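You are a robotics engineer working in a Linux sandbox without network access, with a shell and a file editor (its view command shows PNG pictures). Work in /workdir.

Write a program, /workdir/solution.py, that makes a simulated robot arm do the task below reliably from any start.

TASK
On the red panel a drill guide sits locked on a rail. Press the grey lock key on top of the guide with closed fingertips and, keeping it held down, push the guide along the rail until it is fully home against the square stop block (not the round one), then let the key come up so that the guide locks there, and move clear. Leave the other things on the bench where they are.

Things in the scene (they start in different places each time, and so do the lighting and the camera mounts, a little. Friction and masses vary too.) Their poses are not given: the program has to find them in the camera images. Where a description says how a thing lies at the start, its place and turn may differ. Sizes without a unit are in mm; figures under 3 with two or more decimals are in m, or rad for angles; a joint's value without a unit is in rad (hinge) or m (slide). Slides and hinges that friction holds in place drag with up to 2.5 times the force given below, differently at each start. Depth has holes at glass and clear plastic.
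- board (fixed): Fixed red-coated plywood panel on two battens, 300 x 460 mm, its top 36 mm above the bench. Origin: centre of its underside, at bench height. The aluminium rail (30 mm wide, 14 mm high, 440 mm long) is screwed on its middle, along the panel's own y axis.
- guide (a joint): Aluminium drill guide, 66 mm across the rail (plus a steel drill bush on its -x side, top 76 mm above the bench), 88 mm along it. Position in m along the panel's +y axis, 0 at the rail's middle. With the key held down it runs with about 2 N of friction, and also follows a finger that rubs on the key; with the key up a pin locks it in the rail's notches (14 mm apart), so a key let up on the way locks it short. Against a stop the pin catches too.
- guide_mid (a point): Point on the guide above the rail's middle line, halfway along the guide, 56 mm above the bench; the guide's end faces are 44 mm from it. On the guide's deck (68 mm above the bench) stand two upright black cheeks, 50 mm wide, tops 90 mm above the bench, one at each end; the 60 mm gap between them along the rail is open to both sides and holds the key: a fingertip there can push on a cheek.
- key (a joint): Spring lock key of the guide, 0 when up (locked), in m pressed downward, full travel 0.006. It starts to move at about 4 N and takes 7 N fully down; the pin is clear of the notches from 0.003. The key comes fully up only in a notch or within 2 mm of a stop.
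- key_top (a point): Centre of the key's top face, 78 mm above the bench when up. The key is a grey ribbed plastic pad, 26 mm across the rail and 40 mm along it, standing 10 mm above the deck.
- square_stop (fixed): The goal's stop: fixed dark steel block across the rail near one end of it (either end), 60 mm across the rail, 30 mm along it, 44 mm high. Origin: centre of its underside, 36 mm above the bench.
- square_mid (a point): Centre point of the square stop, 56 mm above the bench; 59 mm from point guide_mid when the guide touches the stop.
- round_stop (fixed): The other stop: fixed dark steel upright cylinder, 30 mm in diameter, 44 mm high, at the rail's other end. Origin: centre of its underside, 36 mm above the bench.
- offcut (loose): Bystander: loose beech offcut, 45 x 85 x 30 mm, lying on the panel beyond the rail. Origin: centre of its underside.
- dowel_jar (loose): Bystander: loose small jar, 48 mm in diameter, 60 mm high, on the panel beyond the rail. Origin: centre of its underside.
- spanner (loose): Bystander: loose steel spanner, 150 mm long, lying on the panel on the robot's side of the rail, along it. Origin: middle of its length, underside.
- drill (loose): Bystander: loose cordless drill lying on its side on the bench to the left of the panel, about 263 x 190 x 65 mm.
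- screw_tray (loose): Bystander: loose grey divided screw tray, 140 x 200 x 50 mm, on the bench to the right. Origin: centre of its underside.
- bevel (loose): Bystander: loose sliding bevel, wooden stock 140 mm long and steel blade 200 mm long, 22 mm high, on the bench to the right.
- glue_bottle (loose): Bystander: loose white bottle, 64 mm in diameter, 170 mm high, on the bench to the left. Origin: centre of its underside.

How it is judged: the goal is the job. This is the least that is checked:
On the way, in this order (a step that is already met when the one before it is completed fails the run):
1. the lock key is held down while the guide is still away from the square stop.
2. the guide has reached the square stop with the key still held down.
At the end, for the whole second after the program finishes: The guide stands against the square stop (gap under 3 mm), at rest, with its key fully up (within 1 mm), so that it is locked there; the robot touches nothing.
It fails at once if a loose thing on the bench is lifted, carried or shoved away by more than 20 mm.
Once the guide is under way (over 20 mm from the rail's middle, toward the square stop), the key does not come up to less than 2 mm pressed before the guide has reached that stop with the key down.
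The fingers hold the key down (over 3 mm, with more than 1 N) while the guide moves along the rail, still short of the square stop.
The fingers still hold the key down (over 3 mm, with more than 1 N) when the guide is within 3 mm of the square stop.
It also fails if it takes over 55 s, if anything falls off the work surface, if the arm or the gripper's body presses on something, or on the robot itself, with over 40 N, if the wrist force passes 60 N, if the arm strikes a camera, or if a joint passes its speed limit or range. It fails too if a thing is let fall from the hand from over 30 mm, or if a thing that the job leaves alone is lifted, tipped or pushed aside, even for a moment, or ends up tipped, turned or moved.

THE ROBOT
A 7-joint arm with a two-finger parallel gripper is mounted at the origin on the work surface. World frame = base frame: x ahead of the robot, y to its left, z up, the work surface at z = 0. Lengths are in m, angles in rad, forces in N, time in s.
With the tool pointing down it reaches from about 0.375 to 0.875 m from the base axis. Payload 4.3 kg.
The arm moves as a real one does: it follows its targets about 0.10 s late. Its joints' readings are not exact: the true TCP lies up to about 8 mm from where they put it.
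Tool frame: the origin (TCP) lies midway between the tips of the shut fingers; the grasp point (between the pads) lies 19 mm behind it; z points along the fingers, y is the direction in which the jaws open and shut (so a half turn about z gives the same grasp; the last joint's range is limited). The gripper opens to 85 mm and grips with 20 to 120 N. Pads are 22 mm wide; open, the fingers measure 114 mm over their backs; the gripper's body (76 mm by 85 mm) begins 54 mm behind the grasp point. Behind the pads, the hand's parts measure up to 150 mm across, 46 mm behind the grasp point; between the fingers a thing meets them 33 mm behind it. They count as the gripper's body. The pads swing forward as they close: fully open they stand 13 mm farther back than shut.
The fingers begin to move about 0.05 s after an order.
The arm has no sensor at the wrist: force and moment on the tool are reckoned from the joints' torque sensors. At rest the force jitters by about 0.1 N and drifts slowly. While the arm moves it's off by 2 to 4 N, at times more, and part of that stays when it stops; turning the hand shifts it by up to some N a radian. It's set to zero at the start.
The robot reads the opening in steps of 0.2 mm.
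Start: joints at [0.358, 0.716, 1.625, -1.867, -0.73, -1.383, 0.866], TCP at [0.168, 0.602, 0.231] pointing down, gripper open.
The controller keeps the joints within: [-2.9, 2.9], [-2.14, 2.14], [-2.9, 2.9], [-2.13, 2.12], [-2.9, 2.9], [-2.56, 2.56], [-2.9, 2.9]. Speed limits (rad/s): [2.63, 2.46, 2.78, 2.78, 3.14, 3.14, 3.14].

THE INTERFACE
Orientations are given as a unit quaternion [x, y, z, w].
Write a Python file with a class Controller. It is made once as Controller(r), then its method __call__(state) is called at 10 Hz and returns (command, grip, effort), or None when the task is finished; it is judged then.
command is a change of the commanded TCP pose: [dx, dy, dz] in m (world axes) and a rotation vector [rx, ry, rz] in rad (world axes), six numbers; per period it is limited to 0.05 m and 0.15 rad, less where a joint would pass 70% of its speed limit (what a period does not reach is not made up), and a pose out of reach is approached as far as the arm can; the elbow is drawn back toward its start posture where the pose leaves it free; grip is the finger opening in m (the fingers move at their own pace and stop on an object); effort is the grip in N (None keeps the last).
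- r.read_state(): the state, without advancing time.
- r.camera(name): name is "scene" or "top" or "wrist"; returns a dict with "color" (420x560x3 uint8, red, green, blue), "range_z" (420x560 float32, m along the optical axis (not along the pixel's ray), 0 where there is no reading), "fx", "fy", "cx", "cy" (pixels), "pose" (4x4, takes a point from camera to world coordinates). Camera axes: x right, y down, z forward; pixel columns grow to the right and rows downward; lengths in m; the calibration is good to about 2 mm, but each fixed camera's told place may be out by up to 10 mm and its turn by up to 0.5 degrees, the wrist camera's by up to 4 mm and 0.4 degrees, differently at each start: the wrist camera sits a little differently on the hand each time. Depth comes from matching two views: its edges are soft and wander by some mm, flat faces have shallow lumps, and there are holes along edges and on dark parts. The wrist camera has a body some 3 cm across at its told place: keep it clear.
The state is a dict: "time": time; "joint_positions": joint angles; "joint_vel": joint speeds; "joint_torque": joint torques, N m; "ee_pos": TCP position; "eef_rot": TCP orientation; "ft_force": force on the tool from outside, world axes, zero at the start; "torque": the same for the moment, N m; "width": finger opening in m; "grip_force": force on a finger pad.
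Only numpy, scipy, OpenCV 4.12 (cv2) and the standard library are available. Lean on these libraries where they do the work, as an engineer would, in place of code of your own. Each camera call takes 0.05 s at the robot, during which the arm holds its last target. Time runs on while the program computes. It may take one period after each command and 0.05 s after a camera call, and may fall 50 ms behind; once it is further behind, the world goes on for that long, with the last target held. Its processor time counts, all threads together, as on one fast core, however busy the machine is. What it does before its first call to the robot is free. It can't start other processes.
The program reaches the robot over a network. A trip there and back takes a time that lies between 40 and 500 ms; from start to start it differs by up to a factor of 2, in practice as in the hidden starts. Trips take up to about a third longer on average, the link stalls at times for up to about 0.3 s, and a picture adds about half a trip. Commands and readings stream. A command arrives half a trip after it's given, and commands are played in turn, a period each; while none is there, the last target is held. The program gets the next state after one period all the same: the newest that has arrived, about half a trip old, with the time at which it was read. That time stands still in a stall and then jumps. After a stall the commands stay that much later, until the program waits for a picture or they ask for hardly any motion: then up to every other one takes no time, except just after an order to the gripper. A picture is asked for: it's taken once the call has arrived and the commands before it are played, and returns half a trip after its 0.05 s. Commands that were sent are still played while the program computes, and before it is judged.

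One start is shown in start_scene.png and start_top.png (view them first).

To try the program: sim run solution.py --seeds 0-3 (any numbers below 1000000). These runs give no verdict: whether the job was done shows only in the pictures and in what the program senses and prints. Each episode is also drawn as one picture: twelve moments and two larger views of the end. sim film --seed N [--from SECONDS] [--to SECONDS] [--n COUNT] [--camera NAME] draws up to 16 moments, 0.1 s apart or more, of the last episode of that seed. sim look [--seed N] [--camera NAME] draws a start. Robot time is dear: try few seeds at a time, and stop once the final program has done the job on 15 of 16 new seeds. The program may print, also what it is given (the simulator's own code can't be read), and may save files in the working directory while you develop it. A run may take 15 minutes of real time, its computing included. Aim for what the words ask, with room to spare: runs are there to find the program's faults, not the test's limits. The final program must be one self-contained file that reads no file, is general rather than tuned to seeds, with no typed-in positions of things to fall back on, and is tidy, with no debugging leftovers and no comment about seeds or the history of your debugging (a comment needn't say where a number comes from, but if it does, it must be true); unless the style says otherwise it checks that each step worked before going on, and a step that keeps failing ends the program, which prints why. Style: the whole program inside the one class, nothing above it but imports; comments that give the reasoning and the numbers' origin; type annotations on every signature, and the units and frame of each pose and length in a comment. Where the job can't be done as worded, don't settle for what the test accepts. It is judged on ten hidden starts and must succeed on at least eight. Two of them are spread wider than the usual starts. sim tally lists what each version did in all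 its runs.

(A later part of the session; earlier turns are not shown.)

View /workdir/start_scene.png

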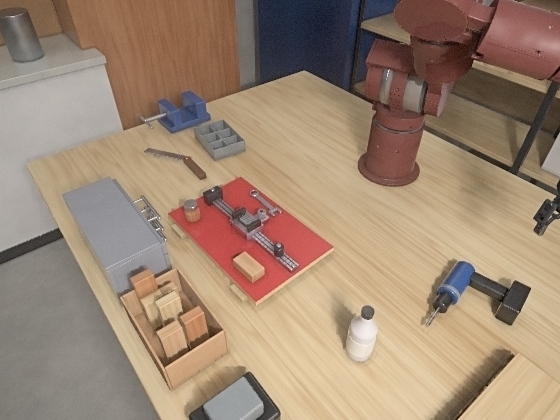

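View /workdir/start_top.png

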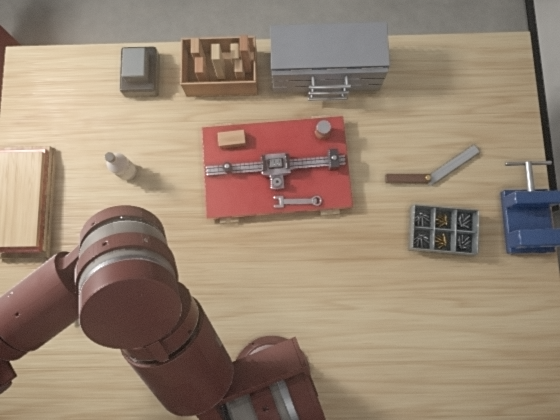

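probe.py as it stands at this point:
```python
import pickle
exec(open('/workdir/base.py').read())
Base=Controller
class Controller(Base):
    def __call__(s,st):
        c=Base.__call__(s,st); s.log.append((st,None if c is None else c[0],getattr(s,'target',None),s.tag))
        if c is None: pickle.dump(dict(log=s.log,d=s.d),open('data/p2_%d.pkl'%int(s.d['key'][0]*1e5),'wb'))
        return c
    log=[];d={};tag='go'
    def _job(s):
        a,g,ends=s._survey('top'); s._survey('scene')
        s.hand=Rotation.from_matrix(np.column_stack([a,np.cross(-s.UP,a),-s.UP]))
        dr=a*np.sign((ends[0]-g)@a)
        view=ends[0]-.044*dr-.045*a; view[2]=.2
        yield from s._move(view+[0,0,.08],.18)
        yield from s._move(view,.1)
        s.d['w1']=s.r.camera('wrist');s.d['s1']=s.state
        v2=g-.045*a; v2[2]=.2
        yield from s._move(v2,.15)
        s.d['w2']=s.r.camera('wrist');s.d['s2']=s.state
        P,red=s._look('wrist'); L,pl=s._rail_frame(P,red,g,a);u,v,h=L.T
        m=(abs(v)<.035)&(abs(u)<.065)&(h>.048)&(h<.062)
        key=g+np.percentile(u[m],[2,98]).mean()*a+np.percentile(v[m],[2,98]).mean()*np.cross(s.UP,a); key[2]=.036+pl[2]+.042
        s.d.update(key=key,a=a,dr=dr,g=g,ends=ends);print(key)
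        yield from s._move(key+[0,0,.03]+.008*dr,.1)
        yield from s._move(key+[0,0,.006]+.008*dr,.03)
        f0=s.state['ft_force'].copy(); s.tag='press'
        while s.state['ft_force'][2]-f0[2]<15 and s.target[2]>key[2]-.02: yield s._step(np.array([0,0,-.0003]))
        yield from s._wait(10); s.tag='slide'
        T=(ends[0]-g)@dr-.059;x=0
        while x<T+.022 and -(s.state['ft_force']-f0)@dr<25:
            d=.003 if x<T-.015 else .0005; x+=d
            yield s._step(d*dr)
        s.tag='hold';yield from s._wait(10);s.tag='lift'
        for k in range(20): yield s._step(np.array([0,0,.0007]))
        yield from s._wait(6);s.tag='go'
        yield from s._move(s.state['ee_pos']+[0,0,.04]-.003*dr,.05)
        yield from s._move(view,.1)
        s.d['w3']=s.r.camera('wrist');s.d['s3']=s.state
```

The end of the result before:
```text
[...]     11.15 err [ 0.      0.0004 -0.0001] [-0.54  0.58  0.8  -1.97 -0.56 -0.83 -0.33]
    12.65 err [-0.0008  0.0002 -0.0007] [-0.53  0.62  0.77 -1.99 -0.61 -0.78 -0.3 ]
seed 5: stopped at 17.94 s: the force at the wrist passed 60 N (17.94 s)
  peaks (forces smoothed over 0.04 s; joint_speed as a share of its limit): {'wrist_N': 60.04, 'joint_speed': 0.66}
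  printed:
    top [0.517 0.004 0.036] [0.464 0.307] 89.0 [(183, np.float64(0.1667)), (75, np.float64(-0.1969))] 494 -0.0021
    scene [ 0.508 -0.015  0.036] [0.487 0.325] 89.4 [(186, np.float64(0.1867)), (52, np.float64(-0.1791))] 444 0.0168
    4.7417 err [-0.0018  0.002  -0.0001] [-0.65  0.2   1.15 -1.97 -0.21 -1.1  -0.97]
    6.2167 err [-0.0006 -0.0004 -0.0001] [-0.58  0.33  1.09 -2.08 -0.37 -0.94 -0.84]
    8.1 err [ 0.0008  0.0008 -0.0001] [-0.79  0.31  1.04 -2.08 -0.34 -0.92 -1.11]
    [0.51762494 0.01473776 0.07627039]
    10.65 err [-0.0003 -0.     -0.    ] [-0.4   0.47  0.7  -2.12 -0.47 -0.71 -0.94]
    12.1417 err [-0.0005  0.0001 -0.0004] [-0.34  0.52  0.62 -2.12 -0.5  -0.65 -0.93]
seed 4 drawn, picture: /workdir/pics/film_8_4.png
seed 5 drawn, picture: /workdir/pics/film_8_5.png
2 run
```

```bash
cd /workdir; sim film --seed 5 --from 12 --to 18 --n 12 --camera wrist; sim film --seed 4 --from 12 --to 17 --n 12 --camera wrist
```

View /workdir/pics/film_8_5.png

```text
picture: /workdir/pics/part_0_5.png
picture: /workdir/pics/part_1_4.png
```

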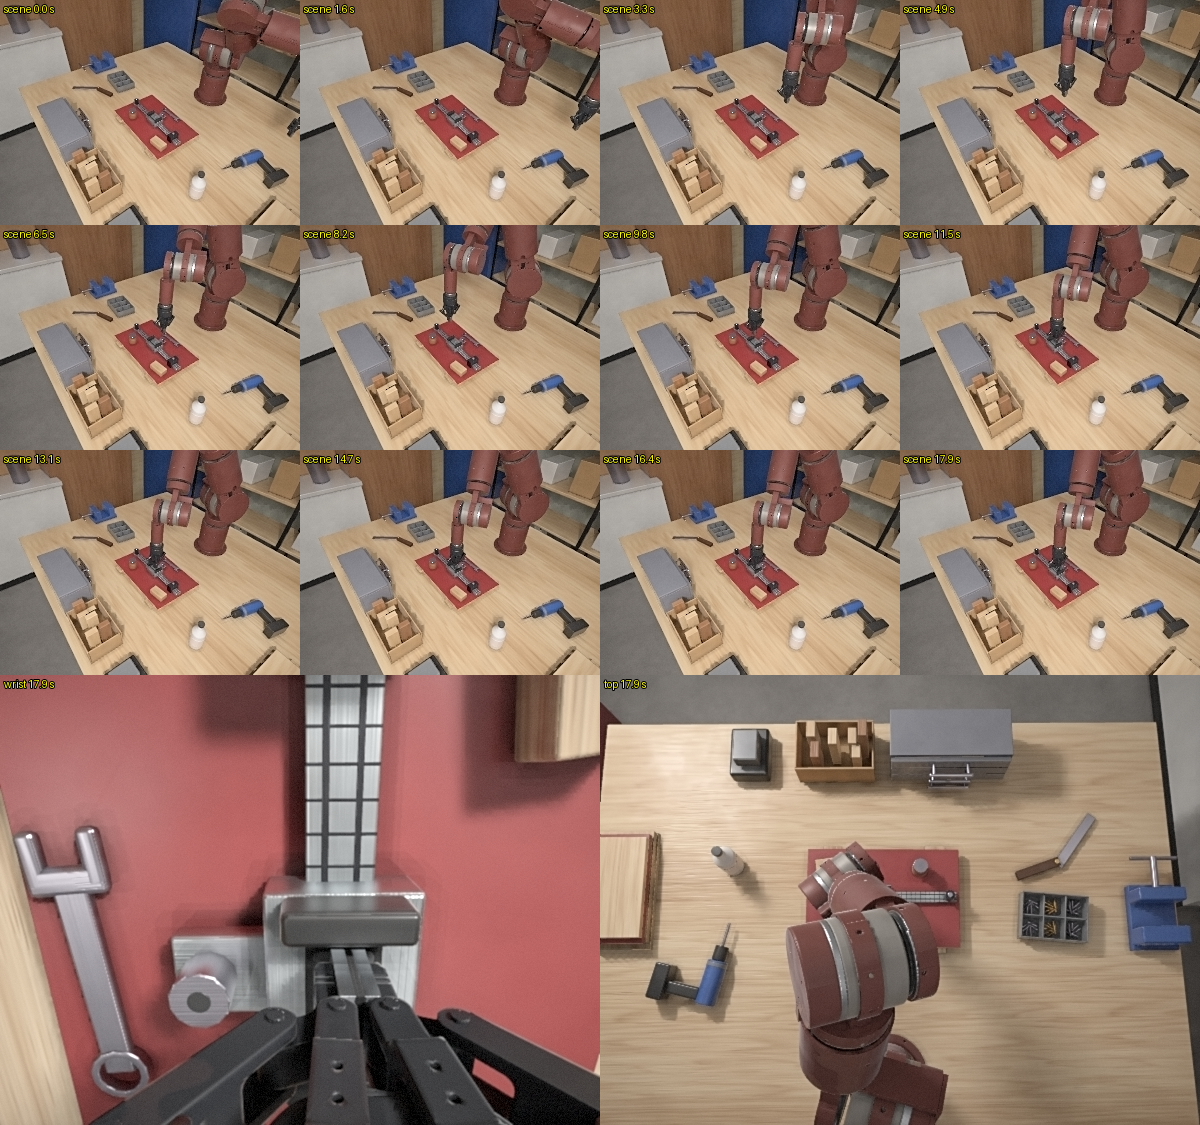

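```bash
cd /workdir; python3 - <<'E'
s=open('probe.py').read()
s=s.replace("if c is None: pickle.dump(dict(log=s.log,d=s.d),open('data/p2_%d.pkl'%int(s.d['key'][0]*1e5),'wb'))",
"""if s.tag!='go': print(s.tag,round(st['time'],2),(s.M@(s.target-s.d['key'])*1e3).round(2),(s.M@(st['ee_pos']-s.d['key'])*1e3).round(2),(s.M@st['ft_force']).round(1),st['joint_positions'][2:4].round(3),file=s.f,flush=True)
        if c is None: pickle.dump(dict(log=s.log,d=s.d),open('data/p2_%d.pkl'%int(s.d['key'][0]*1e5),'wb'))""")
s=s.replace("print(key)","print(key);s.M=np.array([dr,np.cross(s.UP,dr),s.UP]);s.f=open('data/log_%d.txt'%int(key[0]*1e5),'w')")
i=s.index("        while s.state['ft_force'][2]");j=s.index("s.tag='hold'")
s=s[:i]+"""        while s.state['ft_force'][2]-f0[2]<2.5: yield s._step(np.array([0,0,-.0004]))
        while s.state['ft_force'][2]-f0[2]<10: yield s._step(np.array([0,0,-.0001]))
        yield from s._wait(10); s.tag='slide'
        T=(ends[0]-g)@dr-.059;x=0
        while x<T+.022 and -(s.state['ft_force']-f0)@dr<18:
            d=.002 if x<T-.015 else .0003; x+=d
            yield s._step(d*dr+s.UP*np.clip((s.state['ft_force'][2]-f0[2]-13)*4e-6,-1e-4,1e-4))
        """+s[j:]
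open('probe.py','w').write(s)
E
sim run probe.py --seeds 5; cat data/log_*.txt
```

```text
seed 5: ran (40.23 s)
  peaks (forces smoothed over 0.04 s; joint_speed as a share of its limit): {'wrist_N': 35.91, 'joint_speed': 0.66}
  printed:
    top [0.517 0.004 0.036] [0.464 0.307] 89.0 [(183, np.float64(0.1667)), (75, np.float64(-0.1969))] 494 -0.0021
    scene [ 0.508 -0.015  0.036] [0.487 0.325] 89.4 [(186, np.float64(0.1867)), (52, np.float64(-0.1791))] 444 0.0168
    4.7417 err [-0.0018  0.002  -0.0001] [-0.65  0.2   1.15 -1.97 -0.21 -1.1  -0.97]
    6.2167 err [-0.0006 -0.0004 -0.0001] [-0.58  0.33  1.09 -2.08 -0.37 -0.94 -0.84]
    8.1 err [ 0.0008  0.0008 -0.0001] [-0.79  0.31  1.04 -2.08 -0.34 -0.92 -1.11]
    [0.51762494 0.01473776 0.07627039]
    10.65 err [-0.0003 -0.     -0.    ] [-0.4   0.47  0.7  -2.12 -0.47 -0.71 -0.94]
    12.1417 err [-0.0005  0.0001 -0.0004] [-0.34  0.52  0.62 -2.12 -0.5  -0.65 -0.93]
    36.85 err [ 0.0002 -0.0006  0.0004] [-0.16  0.46  0.68 -2.03 -0.41 -0.78 -0.79]
    38.5417 err [-0.0001 -0.0004 -0.0003] [-0.31  0.33  0.72 -1.99 -0.27 -0.92 -1.  ]
seed 5 drawn, picture: /workdir/pics/film_9_5.png
1 run
press 12.14 [8.  0.  5.6] [8.05 0.48 5.58] [-0.5 -0.9  0.2] [ 0.623 -2.119]
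press 12.26 [8.  0.  5.2] [8.   0.32 5.87] [-0.4 -0.9  0.1] [ 0.623 -2.119]
press 12.36 [8.  0.  4.8] [7.99 0.28 5.93] [-0.5 -0.7 -0.1] [ 0.623 -2.119]
press 12.45 [8.  0.  4.4] [7.98 0.28 5.93] [-0.5 -0.7 -0.1] [ 0.623 -2.119]
press 12.56 [8. 0. 4.] [ 8.29 -0.16  5.94] [-0.7  0.2  0. ] [ 0.623 -2.119]
press 12.65 [8.  0.  3.6] [ 8.35 -0.64  5.98] [-1.1  0.1  0.7] [ 0.623 -2.119]
press 12.76 [8.  0.  3.2] [ 7.82 -0.88  5.96] [-0.6  0.6  0.5] [ 0.622 -2.119]
press 12.86 [8.  0.  2.8] [ 6.69 -0.84  5.65] [-0.2  0.5  0.9] [ 0.619 -2.119]
press 12.96 [8.  0.  2.4] [ 5.85 -0.53  4.78] [-0.4 -0.4  0.9] [ 0.617 -2.119]
press 13.06 [8. 0. 2.] [ 5.94 -0.2   3.77] [-0.5 -0.2  0.8] [ 0.616 -2.119]
press 13.12 [8.  0.  1.6] [ 6.43 -0.03  3.22] [-1.1 -0.1  0.3] [ 0.615 -2.119]
press 13.23 [8.  0.  1.2] [7.19 0.08 2.65] [-1.5 -0.3  0.4] [ 0.614 -2.119]
press 13.36 [8.  0.  0.8] [7.57 0.07 2.22] [-1.9 -0.8  0.1] [ 0.613 -2.119]
press 13.45 [8.  0.  0.4] [7.62 0.04 1.9 ] [-2.1 -0.4  0.8] [ 0.611 -2.119]
press 13.56 [8.  0.  0.3] [7.62 0.04 1.5 ] [-1.7  0.2  3.7] [ 0.61  -2.119]
press 13.67 [8.  0.  0.2] [7.62 0.04 1.06] [-1.9  0.   4.1] [ 0.609 -2.119]
press 13.76 [8.  0.  0.1] [7.62 0.04 0.66] [-1.9 -0.2  4.1] [ 0.608 -2.119]
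press 13.85 [8. 0. 0.] [7.62 0.05 0.32] [-1.7 -0.9  4.2] [ 0.607 -2.119]
press 13.96 [ 8.   0.  -0.1] [7.63 0.06 0.18] [-2.2 -1.2  4.6] [ 0.607 -2.119]
press 14.06 [ 8.   0.  -0.2] [7.62 0.04 0.17] [-2.2 -0.7  4.7] [ 0.607 -2.119]
press 14.17 [ 8.   0.  -0.3] [7.62 0.04 0.1 ] [-1.8 -0.3  4.7] [ 0.606 -2.119]
press 14.24 [ 8.   0.  -0.4] [7.62 0.03 0.01] [-1.7 -0.5  4.7] [ 0.606 -2.119]
press 14.35 [ 8.   0.  -0.5] [ 7.62  0.04 -0.14] [-1.8 -0.6  4.5] [ 0.606 -2.119]
press 14.45 [ 8.   0.  -0.6] [ 7.62  0.04 -0.26] [-1.9 -0.6  4.6] [ 0.605 -2.119]
press 14.57 [ 8.   0.  -0.7] [ 7.62  0.04 -0.37] [-1.8 -0.5  4.7] [ 0.605 -2.119]
press 14.66 [ 8.   0.  -0.8] [ 7.62  0.04 -0.46] [-1.7 -0.5  4.7] [ 0.605 -2.119]
press 14.73 [ 8.   0.  -0.9] [ 7.62  0.04 -0.53] [-1.9 -0.3  4.8] [ 0.605 -2.119]
press 14.86 [ 8.  0. -1.] [ 7.62  0.04 -0.65] [-1.8 -0.3  5.2] [ 0.604 -2.119]
press 14.97 [ 8.   0.  -1.1] [ 7.62  0.04 -0.76] [-1.8 -0.   5.5] [ 0.604 -2.119]
press 15.06 [ 8.   0.  -1.2] [ 7.62  0.04 -0.86] [-1.9  0.2  5.5] [ 0.604 -2.119]
press 15.12 [ 8.   0.  -1.3] [ 7.62  0.04 -0.91] [-1.9  0.3  5.6] [ 0.604 -2.119]
press 15.26 [ 8.   0.  -1.4] [ 7.62  0.04 -1.05] [-1.7  0.5  5.6] [ 0.603 -2.119]
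press 15.26 [ 8.   0.  -1.5] [ 7.62  0.04 -1.05] [-1.7  0.5  5.6] [ 0.603 -2.119]
press 15.46 [ 8.   0.  -1.6] [ 7.62  0.04 -1.25] [-1.7  0.4  5.5] [ 0.603 -2.119]
press 15.56 [ 8.   0.  -1.7] [ 7.62  0.04 -1.34] [-1.7  0.4  5.7] [ 0.602 -2.119]
press 15.66 [ 8.   0.  -1.8] [ 7.62  0.03 -1.42] [-1.8  0.4  5.6] [ 0.602 -2.119]
press 15.73 [ 8.   0.  -1.9] [ 7.62  0.03 -1.49] [-1.8  0.5  5.7] [ 0.602 -2.119]
press 15.85 [ 8.  0. -2.] [ 7.62  0.03 -1.61] [-1.5  0.5  5.8] [ 0.602 -2.119]
press 15.96 [ 8.   0.  -2.1] [ 7.62  0.03 -1.72] [-1.5  0.7  5.9] [ 0.601 -2.119]
press 16.07 [ 8.   0.  -2.2] [ 7.62  0.03 -1.83] [-1.6  0.8  6. ] [ 0.601 -2.119]
press 16.16 [ 8.   0.  -2.3] [ 7.62  0.03 -1.92] [-1.7  0.9  6. ] [ 0.601 -2.119]
press 16.26 [ 8.   0.  -2.4] [ 7.62  0.03 -2.02] [-1.8  0.6  5.8] [ 0.601 -2.119]
press 16.34 [ 8.   0.  -2.5] [ 7.62  0.03 -2.1 ] [-1.8  0.6  5.8] [ 0.6   -2.119]
press 16.45 [ 8.   0.  -2.6] [ 7.62  0.03 -2.21] [-1.8  0.5  5.9] [ 0.6   -2.119]
press 16.57 [ 8.   0.  -2.7] [ 7.62  0.03 -2.32] [-1.7  0.3  6. ] [ 0.6   -2.119]
press 16.66 [ 8.   0.  -2.8] [ 7.62  0.03 -2.41] [-1.6  0.5  6.2] [ 0.599 -2.119]
press 16.76 [ 8.   0.  -2.9] [ 7.62  0.03 -2.51] [-1.8  0.6  6.4] [ 0.599 -2.119]
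press 16.85 [ 8.  0. -3.] [ 7.62  0.03 -2.6 ] [-1.7  0.7  6.7] [ 0.599 -2.119]
press 16.97 [ 8.   0.  -3.1] [ 7.61  0.03 -2.71] [-1.7  0.7  6.8] [ 0.599 -2.119]
press 17.05 [ 8.   0.  -3.2] [ 7.61  0.02 -2.8 ] [-1.8  0.9  6.7] [ 0.598 -2.119]
press 17.16 [ 8.   0.  -3.3] [ 7.62  0.02 -2.91] [-1.8  1.   7.1] [ 0.598 -2.119]
press 17.26 [ 8.   0.  -3.4] [ 7.62  0.02 -3.  ] [-1.5  0.9  6.9] [ 0.598 -2.119]
press 17.34 [ 8.   0.  -3.5] [ 7.62  0.03 -3.09] [-1.4  1.   7. ] [ 0.598 -2.119]
press 17.44 [ 8.   0.  -3.6] [ 7.62  0.02 -3.19] [-1.5  1.1  7. ] [ 0.597 -2.119]
press 17.56 [ 8.   0.  -3.7] [ 7.62  0.02 -3.3 ] [-1.6  1.   6.8] [ 0.597 -2.119]
press 17.65 [ 8.   0.  -3.8] [ 7.62  0.02 -3.39] [-1.5  1.2  6.7] [ 0.597 -2.119]
press 17.77 [ 8.   0.  -3.9] [ 7.62  0.02 -3.5 ] [-1.4  1.1  6.7] [ 0.596 -2.119]
press 17.86 [ 8.  0. -4.] [ 7.61  0.02 -3.6 ] [-1.5  1.2  6.4] [ 0.596 -2.119]
press 17.96 [ 8.   0.  -4.1] [ 7.61  0.02 -3.69] [-1.4  1.1  6.5] [ 0.596 -2.119]
press 18.06 [ 8.   0.  -4.2] [ 7.62  0.02 -3.79] [-1.6  1.1  6.6] [ 0.596 -2.119]
press 18.17 [ 8.   0.  -4.3] [ 7.62  0.02 -3.9 ] [-1.7  1.3  6.6] [ 0.595 -2.119]
press 18.27 [ 8.   0.  -4.4] [ 7.61  0.02 -4.  ] [-1.7  1.3  6.6] [ 0.595 -2.119]
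press 18.36 [ 8.   0.  -4.5] [ 7.61  0.02 -4.09] [-1.5  1.4  6.8] [ 0.595 -2.119]
press 18.45 [ 8.   0.  -4.6] [ 7.62  0.01 -4.18] [-1.4  1.4  8. ] [ 0.595 -2.119]
press 18.56 [ 8.   0.  -4.6] [ 7.61 -0.01 -4.24] [-1.1  2.1 12.5] [ 0.594 -2.119]
press 18.65 [ 8.   0.  -4.6] [ 7.61 -0.02 -4.27] [-1.   2.7 14.5] [ 0.594 -2.119]
press 18.73 [ 8.   0.  -4.6] [ 7.61 -0.03 -4.3 ] [-0.8  3.1 16.7] [ 0.594 -2.119]
press 18.86 [ 8.   0.  -4.6] [ 7.61 -0.04 -4.34] [-0.6  3.7 20. ] [ 0.594 -2.119]
press 18.96 [ 8.   0.  -4.6] [ 7.61 -0.04 -4.35] [-0.7  3.6 20.2] [ 0.594 -2.119]
press 19.06 [ 8.   0.  -4.6] [ 7.61 -0.04 -4.34] [-0.7  3.7 20.2] [ 0.594 -2.119]
press 19.17 [ 8.   0.  -4.6] [ 7.61 -0.03 -4.35] [-0.8  3.7 20.2] [ 0.594 -2.119]
press 19.26 [ 8.   0.  -4.6] [ 7.61 -0.04 -4.35] [-0.8  3.7 20.2] [ 0.594 -2.119]
press 19.32 [ 8.   0.  -4.6] [ 7.61 -0.04 -4.35] [-0.8  3.7 20.2] [ 0.594 -2.119]
press 19.45 [ 8.   0.  -4.6] [ 7.61 -0.04 -4.34] [-0.7  3.6 20.3] [ 0.594 -2.119]
slide 19.56 [10.   -0.   -4.57] [ 7.61 -0.04 -4.34] [-0.8  3.6 20.2] [ 0.594 -2.119]
slide 19.66 [12.   -0.   -4.54] [ 7.61 -0.04 -4.35] [-0.8  3.6 20.3] [ 0.594 -2.119]
slide 19.75 [14.   -0.   -4.52] [ 7.61 -0.04 -4.35] [-0.8  3.5 20.3] [ 0.594 -2.119]
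slide 19.84 [16.   -0.   -4.49] [ 7.68 -0.02 -4.35] [-4.6  3.3 19.9] [ 0.594 -2.119]
slide 19.95 [18.   -0.   -4.46] [ 9.09  0.05 -4.34] [-4.8  1.  19.4] [ 0.594 -2.119]
slide 20.06 [20.   -0.   -4.45] [11.37  0.14 -4.33] [-4.8 -1.  17.7] [ 0.594 -2.119]
slide 20.15 [22.   -0.   -4.43] [13.23  0.18 -4.31] [-3.8 -1.7 16.6] [ 0.594 -2.119]
slide 20.27 [24.   -0.   -4.41] [15.56  0.32 -4.34] [-4.8 -6.  19.4] [ 0.594 -2.119]
slide 20.36 [26.   -0.   -4.37] [17.33  0.42 -4.4 ] [-4.8 -8.6 23.1] [ 0.594 -2.119]
slide 20.42 [28.   -0.   -4.33] [18.38  0.43 -4.4 ] [-5.  -8.5 23.1] [ 0.594 -2.119]
slide 20.57 [30.   -0.   -4.28] [21.26  0.59 -4.42] [ -4.7 -14.7  25. ] [ 0.594 -2.119]
slide 20.66 [32.   -0.   -4.23] [23.    0.68 -4.44] [ -5.2 -16.8  25.7] [ 0.594 -2.119]
slide 20.76 [34.   -0.   -4.18] [24.9   0.78 -4.45] [ -5.6 -20.2  26.8] [ 0.594 -2.119]
slide 20.86 [36.   -0.   -4.12] [26.83  0.84 -4.46] [ -5.4 -21.3  28. ] [ 0.594 -2.119]
slide 20.94 [38.   -0.   -4.05] [28.47  0.92 -4.48] [ -5.8 -23.6  29.2] [ 0.594 -2.119]
slide 21.02 [40. -0. -4.] [30.1   0.83 -4.43] [ -5.7 -18.6  27. ] [ 0.594 -2.118]
slide 21.16 [42.   -0.   -3.93] [32.73  0.85 -4.48] [ -6.1 -18.8  29.9] [ 0.594 -2.118]
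slide 21.25 [44.   -0.   -3.87] [34.52  0.82 -4.47] [ -6.2 -17.3  30. ] [ 0.594 -2.117]
slide 21.36 [46.  -0.  -3.8] [36.64  0.83 -4.48] [ -5.5 -16.4  30.2] [ 0.594 -2.117]
slide 21.46 [48.   -0.   -3.73] [38.6   0.82 -4.48] [ -4.9 -15.2  30.1] [ 0.594 -2.116]
slide 21.55 [50.   -0.   -3.66] [40.39  0.81 -4.48] [ -5.  -13.6  30. ] [ 0.594 -2.116]
slide 21.67 [52.  -0.  -3.6] [42.67  0.8  -4.48] [ -5.2 -12.   30.3] [ 0.594 -2.115]
slide 21.76 [54.   -0.   -3.53] [44.47  0.79 -4.49] [ -4.7 -10.4  30.1] [ 0.594 -2.115]
slide 21.85 [56.   -0.   -3.46] [46.24  0.8  -4.49] [-4.4 -9.7 29.9] [ 0.594 -2.114]
slide 21.95 [58.   -0.   -3.41] [48.03  0.85 -4.44] [ -4.7 -10.7  26.2] [ 0.594 -2.113]
slide 22.02 [60.   -0.   -3.36] [49.24  0.88 -4.43] [ -4.7 -11.3  25.5] [ 0.594 -2.113]
slide 22.16 [62.   -0.   -3.32] [51.84  0.92 -4.41] [ -3.9 -11.3  24. ] [ 0.594 -2.112]
slide 22.27 [64.   -0.   -3.28] [53.83  0.95 -4.39] [ -3.5 -11.4  22.3] [ 0.594 -2.111]
slide 22.37 [66.   -0.   -3.24] [55.67  0.98 -4.38] [ -3.8 -11.9  22.4] [ 0.594 -2.11 ]
slide 22.45 [68.   -0.   -3.21] [57.26  1.01 -4.37] [ -4.2 -11.7  21.5] [ 0.594 -2.11 ]
slide 22.53 [70.   -0.   -3.18] [59.05  1.03 -4.35] [ -4.2 -10.6  20.1] [ 0.594 -2.109]
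slide 22.67 [72.   -0.   -3.16] [61.83  1.07 -4.34] [ -3.6 -10.9  19.6] [ 0.595 -2.108]
slide 22.76 [74.   -0.   -3.14] [63.63  1.1  -4.33] [ -3.7 -11.2  18.7] [ 0.595 -2.107]
slide 22.86 [76.   -0.   -3.12] [65.6   1.13 -4.32] [ -3.4 -11.5  17.6] [ 0.595 -2.106]
slide 22.96 [78.  -0.  -3.1] [67.59  1.15 -4.32] [ -4.1 -10.9  17.7] [ 0.595 -2.105]
slide 23.02 [80.   -0.   -3.08] [68.76  1.17 -4.31] [ -3.9 -11.1  17.1] [ 0.595 -2.105]
slide 23.15 [82.   -0.   -3.07] [71.43  1.21 -4.31] [ -4.7 -11.   15.9] [ 0.596 -2.103]
slide 23.26 [84.   -0.   -3.06] [73.48  1.23 -4.3 ] [ -4.5 -10.9  16.9] [ 0.596 -2.102]
slide 23.36 [86.   -0.   -3.04] [75.25  1.26 -4.3 ] [ -4.4 -10.7  17.2] [ 0.596 -2.101]
slide 23.46 [88.   -0.   -3.03] [77.2   1.29 -4.29] [ -4.2 -10.4  16.9] [ 0.597 -2.1  ]
slide 23.56 [90.   -0.   -3.02] [79.23  1.32 -4.3 ] [ -4.5 -10.3  16.4] [ 0.597 -2.099]
slide 23.64 [92. -0. -3.] [80.91  1.34 -4.3 ] [ -4.8 -10.2  16.3] [ 0.597 -2.098]
slide 23.77 [94.   -0.   -2.99] [83.42  1.37 -4.29] [ -5.8 -10.4  16.1] [ 0.597 -2.097]
slide 23.87 [96.   -0.   -2.98] [85.42  1.4  -4.29] [ -6.5 -10.3  15.9] [ 0.598 -2.096]
slide 23.94 [98.   -0.   -2.97] [86.92  1.42 -4.29] [ -6.3 -10.3  15.7] [ 0.598 -2.095]
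slide 24.04 [100.    -0.    -2.96] [88.91  1.45 -4.29] [ -6.1 -10.1  15.9] [ 0.598 -2.094]
slide 24.15 [102.    -0.    -2.95] [91.08  1.48 -4.29] [-6.8 -9.5 15.8] [ 0.598 -2.093]
slide 24.25 [104.    -0.    -2.94] [93.08  1.5  -4.29] [ -6.5 -10.   15.8] [ 0.599 -2.092]
slide 24.36 [104.3   -0.    -2.93] [95.26  1.53 -4.29] [-6.2 -9.6 15.6] [ 0.599 -2.09 ]
slide 24.47 [104.6   -0.    -2.92] [97.31  1.54 -4.29] [-5.4 -8.5 15. ] [ 0.599 -2.089]
slide 24.56 [104.9   -0.    -2.91] [99.1   1.56 -4.3 ] [-5.3 -8.5 15.5] [ 0.6   -2.088]
slide 24.66 [105.2   -0.    -2.91] [101.01   1.58  -4.29] [-5.4 -8.2 15.1] [ 0.6   -2.087]
slide 24.73 [105.5  -0.   -2.9] [101.75   1.59  -4.3 ] [-5.5 -8.1 15.8] [ 0.6   -2.086]
slide 24.87 [105.8   -0.    -2.89] [102.04   1.6   -4.29] [-5.6 -9.1 15.3] [ 0.6   -2.086]
slide 24.96 [106.1   -0.    -2.89] [102.13   1.61  -4.27] [-5.5 -9.1 13.8] [ 0.6   -2.086]
slide 25.05 [106.4   -0.    -2.89] [102.33   1.61  -4.24] [-5.4 -9.4 12.1] [ 0.6   -2.086]
slide 25.16 [106.7  -0.   -2.9] [102.62   1.62  -4.22] [-5.8 -9.7 10.1] [ 0.6   -2.086]
slide 25.23 [107.   -0.   -2.9] [102.84   1.64  -4.26] [ -5.8 -10.2  12.7] [ 0.6   -2.086]
slide 25.36 [107.3  -0.   -2.9] [103.17   1.62  -4.28] [-5.5 -9.1 14.8] [ 0.6   -2.085]
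slide 25.46 [107.6   -0.    -2.89] [103.45   1.63  -4.28] [-5.6 -9.  14.6] [ 0.6   -2.085]
slide 25.56 [107.9   -0.    -2.89] [103.75   1.63  -4.29] [-5.7 -9.  15. ] [ 0.6   -2.085]
slide 25.66 [108.2   -0.    -2.88] [104.03   1.63  -4.29] [-5.6 -8.9 15.4] [ 0.6   -2.085]
slide 25.76 [108.5   -0.    -2.87] [104.3    1.64  -4.29] [-5.5 -8.8 15.4] [ 0.6   -2.085]
slide 25.83 [108.8   -0.    -2.86] [104.5    1.64  -4.29] [-5.5 -8.7 15.4] [ 0.6   -2.084]
slide 25.94 [109.1   -0.    -2.85] [104.79   1.64  -4.28] [-5.5 -8.9 15.3] [ 0.6   -2.084]
slide 26.02 [109.4   -0.    -2.84] [105.02   1.64  -4.28] [-5.5 -9.1 15. ] [ 0.6   -2.084]
slide 26.16 [109.7   -0.    -2.84] [105.54   1.66  -4.27] [-5.6 -9.1 14.3] [ 0.6   -2.084]
slide 26.26 [110.    -0.    -2.84] [106.03   1.67  -4.27] [-5.4 -9.4 13.9] [ 0.601 -2.084]
slide 26.36 [110.3   -0.    -2.83] [106.33   1.67  -4.27] [-5.3 -9.6 13.9] [ 0.601 -2.083]
slide 26.43 [110.6   -0.    -2.83] [106.52   1.68  -4.27] [-5.3 -9.8 13.7] [ 0.601 -2.083]
slide 26.52 [110.9   -0.    -2.83] [106.77   1.68  -4.27] [-4.9 -9.8 13.8] [ 0.601 -2.083]
slide 26.62 [111.2   -0.    -2.83] [107.05   1.68  -4.27] [-4.9 -9.8 13.8] [ 0.601 -2.083]
slide 26.76 [111.5   -0.    -2.83] [107.41   1.69  -4.27] [-4.8 -9.7 13.9] [ 0.601 -2.083]
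slide 26.85 [111.8   -0.    -2.82] [107.66   1.69  -4.26] [-4.5 -9.5 14.1] [ 0.601 -2.082]
slide 26.95 [112.1   -0.    -2.82] [107.93   1.69  -4.27] [-4.4 -9.5 14.3] [ 0.601 -2.082]
slide 27.07 [112.4   -0.    -2.82] [108.25   1.7   -4.27] [-4.7 -9.9 13.9] [ 0.601 -2.082]
slide 27.15 [112.7   -0.    -2.81] [108.48   1.7   -4.27] [ -4.4 -10.1  14.1] [ 0.601 -2.082]
slide 27.25 [113.    -0.    -2.81] [108.75   1.7   -4.27] [-4.8 -9.6 14. ] [ 0.601 -2.082]
slide 27.36 [113.3   -0.    -2.81] [109.04   1.7   -4.27] [-4.6 -9.6 14.1] [ 0.601 -2.081]
slide 27.43 [113.6  -0.   -2.8] [109.25   1.71  -4.27] [-4.6 -9.5 14. ] [ 0.601 -2.081]
slide 27.45 [113.9  -0.   -2.8] [109.3    1.71  -4.27] [-4.6 -9.5 14.1] [ 0.601 -2.081]
slide 27.65 [114.2  -0.   -2.8] [110.     1.7   -4.26] [-4.8 -8.6 14.1] [ 0.601 -2.081]
slide 27.75 [114.5   -0.    -2.79] [110.42   1.7   -4.27] [-4.8 -8.1 14.1] [ 0.601 -2.081]
slide 27.86 [114.8   -0.    -2.79] [110.87   1.68  -4.27] [-5.  -7.3 14.5] [ 0.601 -2.08 ]
slide 27.95 [115.1   -0.    -2.79] [111.11   1.74  -4.26] [-4.9 -9.5 13.4] [ 0.601 -2.08 ]
slide 28.06 [115.4   -0.    -2.78] [111.4    1.73  -4.26] [-4.8 -8.6 13.4] [ 0.601 -2.08 ]
slide 28.17 [115.7   -0.    -2.78] [111.69   1.73  -4.26] [-4.9 -8.4 13.3] [ 0.601 -2.08 ]
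slide 28.26 [116.    -0.    -2.79] [111.93   1.73  -4.26] [-4.8 -8.7 12.9] [ 0.601 -2.079]
slide 28.35 [116.3   -0.    -2.79] [112.18   1.74  -4.26] [-4.8 -8.8 13.1] [ 0.601 -2.079]
slide 28.46 [116.6   -0.    -2.78] [112.43   1.74  -4.26] [-4.9 -8.6 13.6] [ 0.601 -2.079]
slide 28.56 [116.9   -0.    -2.78] [112.68   1.74  -4.26] [-4.7 -8.6 14. ] [ 0.601 -2.079]
slide 28.63 [117.2   -0.    -2.78] [112.88   1.74  -4.26] [-4.5 -8.4 14. ] [ 0.601 -2.079]
slide 28.76 [117.5   -0.    -2.77] [113.23   1.75  -4.27] [-4.4 -8.4 14.3] [ 0.601 -2.078]
slide 28.86 [117.8   -0.    -2.77] [113.51   1.75  -4.27] [-4.9 -8.4 14.3] [ 0.601 -2.078]
slide 28.97 [118.1   -0.    -2.77] [113.81   1.76  -4.27] [-4.8 -8.2 14.1] [ 0.601 -2.078]
slide 29.06 [118.4   -0.    -2.77] [114.28   1.77  -4.25] [-4.9 -8.4 13.4] [ 0.602 -2.078]
slide 29.15 [118.7   -0.    -2.77] [114.71   1.78  -4.25] [-4.7 -8.4 13.3] [ 0.602 -2.078]
slide 29.23 [119.    -0.    -2.76] [114.92   1.78  -4.25] [-4.6 -8.6 13.5] [ 0.602 -2.078]
slide 29.33 [119.3   -0.    -2.76] [115.21   1.78  -4.26] [-4.6 -8.5 13.5] [ 0.602 -2.077]
slide 29.43 [119.6   -0.    -2.76] [115.49   1.78  -4.25] [-4.8 -8.3 13.5] [ 0.602 -2.077]
slide 29.55 [119.9   -0.    -2.76] [115.8    1.78  -4.26] [-4.9 -8.2 13.7] [ 0.602 -2.077]
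slide 29.66 [120.2   -0.    -2.76] [116.09   1.79  -4.26] [-4.9 -8.  13.7] [ 0.602 -2.077]
slide 29.75 [120.5   -0.    -2.76] [116.35   1.79  -4.26] [-5.1 -7.6 14. ] [ 0.602 -2.076]
slide 29.87 [120.8   -0.    -2.75] [116.67   1.8   -4.26] [-5.2 -7.4 14.3] [ 0.602 -2.076]
slide 29.97 [121.1   -0.    -2.75] [116.94   1.8   -4.26] [-5.4 -7.7 14.3] [ 0.602 -2.076]
slide 30.07 [121.4   -0.    -2.74] [117.21   1.81  -4.26] [-5.2 -7.8 14.7] [ 0.602 -2.076]
slide 30.16 [121.7   -0.    -2.74] [117.46   1.8   -4.26] [-5.2 -7.9 14.5] [ 0.602 -2.076]
slide 30.25 [122.    -0.    -2.73] [117.71   1.81  -4.26] [-5.1 -8.  14.4] [ 0.602 -2.075]
slide 30.36 [122.3   -0.    -2.73] [118.     1.81  -4.26] [-4.7 -8.  14.3] [ 0.602 -2.075]
slide 30.45 [122.6   -0.    -2.72] [118.27   1.82  -4.26] [-6.5 -8.  14.1] [ 0.602 -2.075]
slide 30.54 [122.9   -0.    -2.72] [118.31   1.84  -4.24] [-8.7 -9.6 13.2] [ 0.603 -2.075]
slide 30.54 [123.2   -0.    -2.72] [118.31   1.84  -4.24] [-8.7 -9.6 13.2] [ 0.603 -2.075]
slide 30.73 [123.5   -0.    -2.72] [118.43   1.94  -4.24] [-11.7  -9.8  13.2] [ 0.602 -2.074]
slide 30.86 [123.8   -0.    -2.72] [118.6    2.07  -4.26] [-13.2  -9.4  14.3] [ 0.602 -2.074]
slide 30.95 [124.1   -0.    -2.72] [118.74   2.17  -4.27] [-14.   -9.1  14.3] [ 0.602 -2.074]
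slide 31.05 [124.4   -0.    -2.71] [118.88   2.26  -4.28] [-14.8  -9.   15. ] [ 0.602 -2.074]
slide 31.15 [124.7  -0.   -2.7] [119.04   2.34  -4.28] [-15.7  -8.5  15.6] [ 0.602 -2.074]
slide 31.24 [125.    -0.    -2.69] [119.19   2.42  -4.29] [-16.6  -8.1  16.2] [ 0.602 -2.074]
slide 31.36 [125.3   -0.    -2.67] [119.39   2.51  -4.3 ] [-17.2  -7.6  16.6] [ 0.602 -2.073]
slide 31.46 [125.6   -0.    -2.66] [119.56   2.59  -4.31] [-17.9  -7.3  16.8] [ 0.602 -2.073]
slide 31.55 [125.9   -0.    -2.64] [119.73   2.65  -4.31] [-18.4  -6.8  17.2] [ 0.602 -2.073]
hold 31.62 [125.9   -0.    -2.64] [119.86   2.7   -4.32] [-18.7  -6.5  17.1] [ 0.602 -2.073]
hold 31.75 [125.9   -0.    -2.64] [120.12   2.79  -4.32] [-19.2  -6.   17.3] [ 0.602 -2.073]
hold 31.85 [125.9   -0.    -2.64] [120.32   2.85  -4.33] [-19.5  -5.6  17.6] [ 0.602 -2.073]
hold 31.96 [125.9   -0.    -2.64] [120.51   2.9   -4.33] [-19.7  -5.4  17.7] [ 0.602 -2.073]
hold 32.05 [125.9   -0.    -2.64] [120.51   2.92  -4.33] [-20.2  -5.9  17.7] [ 0.602 -2.073]
hold 32.16 [125.9   -0.    -2.64] [120.51   2.91  -4.33] [-20.2  -5.9  17.7] [ 0.602 -2.073]
hold 32.24 [125.9   -0.    -2.64] [120.51   2.92  -4.33] [-20.2  -5.9  17.8] [ 0.602 -2.073]
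hold 32.35 [125.9   -0.    -2.64] [120.51   2.92  -4.33] [-20.2  -5.8  17.7] [ 0.602 -2.073]
hold 32.46 [125.9   -0.    -2.64] [120.51   2.92  -4.33] [-20.3  -5.9  17.6] [ 0.602 -2.073]
hold 32.54 [125.9   -0.    -2.64] [120.51   2.92  -4.33] [-20.3  -5.9  17.7] [ 0.602 -2.073]
lift 32.65 [125.9   -0.    -1.94] [120.51   2.91  -4.33] [-20.3  -5.8  17.7] [ 0.602 -2.073]
lift 32.76 [125.9   -0.    -1.24] [120.51   2.91  -4.33] [-20.3  -5.8  17.7] [ 0.602 -2.073]
lift 32.83 [125.9   -0.    -0.54] [120.51   2.92  -4.33] [-20.3  -5.8  17.7] [ 0.602 -2.073]
lift 32.96 [125.9   -0.     0.16] [120.5    2.93  -4.33] [-19.6  -6.2  17.6] [ 0.602 -2.073]
lift 33.03 [125.9   -0.     0.86] [120.51   2.97  -4.3 ] [-17.3  -7.2  15.2] [ 0.603 -2.072]
lift 33.16 [125.9   -0.     1.56] [121.38   3.18  -4.17] [-9.2 -2.7  6.6] [ 0.605 -2.072]
lift 33.26 [125.9   -0.     2.26] [122.11   3.47  -4.09] [-8.5 -4.6  6.7] [ 0.606 -2.072]
lift 33.36 [125.9   -0.     2.96] [122.42   3.71  -3.98] [-7.7 -5.6  6.2] [ 0.607 -2.072]
lift 33.43 [125.9   -0.     3.66] [122.64   3.85  -3.64] [-7.8 -4.5  6. ] [ 0.608 -2.072]
lift 33.56 [125.9   -0.     4.36] [123.02   3.97  -2.68] [-8.1 -3.1  4.7] [ 0.609 -2.071]
lift 33.67 [125.9   -0.     5.06] [123.4   4.1  -1.9] [-8.  -2.9  3.9] [ 0.61  -2.071]
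lift 33.77 [125.9   -0.     5.76] [123.79   4.23  -1.22] [-7.8 -3.2  4.2] [ 0.611 -2.071]
lift 33.85 [125.9   -0.     6.46] [124.12   4.33  -0.65] [-6.9 -3.5  3.8] [ 0.612 -2.07 ]
lift 33.94 [125.9   -0.     7.16] [124.51   4.41   0.2 ] [-6.8 -2.4  3.5] [ 0.614 -2.07 ]
lift 33.94 [125.9   -0.     7.86] [124.51   4.41   0.2 ] [-6.8 -2.4  3.5] [ 0.614 -2.07 ]
lift 34.17 [125.9   -0.     8.56] [125.5    1.94   4.43] [-4.1  0.4 -2.6] [ 0.62  -2.064]
lift 34.26 [125.9   -0.     9.26] [125.47   1.21   5.48] [-2.1 -1.  -1.4] [ 0.621 -2.063]
lift 34.35 [125.9   -0.     9.96] [125.51   0.82   6.49] [-3.1 -0.9 -2.7] [ 0.622 -2.062]
lift 34.45 [125.9   -0.    10.66] [125.54   0.46   7.53] [-3.7 -0.4 -3.3] [ 0.624 -2.061]
lift 34.56 [125.9   -0.    11.36] [125.55   0.21   8.5 ] [-3.3 -1.2 -3. ] [ 0.625 -2.06 ]
lift 34.67 [125.9   -0.    11.36] [1.2556e+02 1.1000e-01 9.3700e+00] [-2.7 -0.9 -2.9] [ 0.626 -2.06 ]
lift 34.76 [125.9   -0.    11.36] [1.2557e+02 8.0000e-02 1.0060e+01] [-2.5 -0.8 -3. ] [ 0.627 -2.059]
lift 34.85 [125.9   -0.    11.36] [1.256e+02 7.000e-02 1.073e+01] [-2.1 -1.  -2.4] [ 0.628 -2.059]
lift 34.97 [125.9   -0.    11.36] [ 1.2586e+02 -1.1000e-01  1.1480e+01] [-0.6 -0.8 -0.8] [ 0.629 -2.058]
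lift 35.06 [125.9   -0.    11.36] [125.96  -0.21  11.61] [-0.6 -0.7 -0.8] [ 0.629 -2.058]
lift 35.17 [125.9   -0.    11.36] [125.95  -0.22  11.61] [-0.6 -0.8 -0.8] [ 0.629 -2.058]
```

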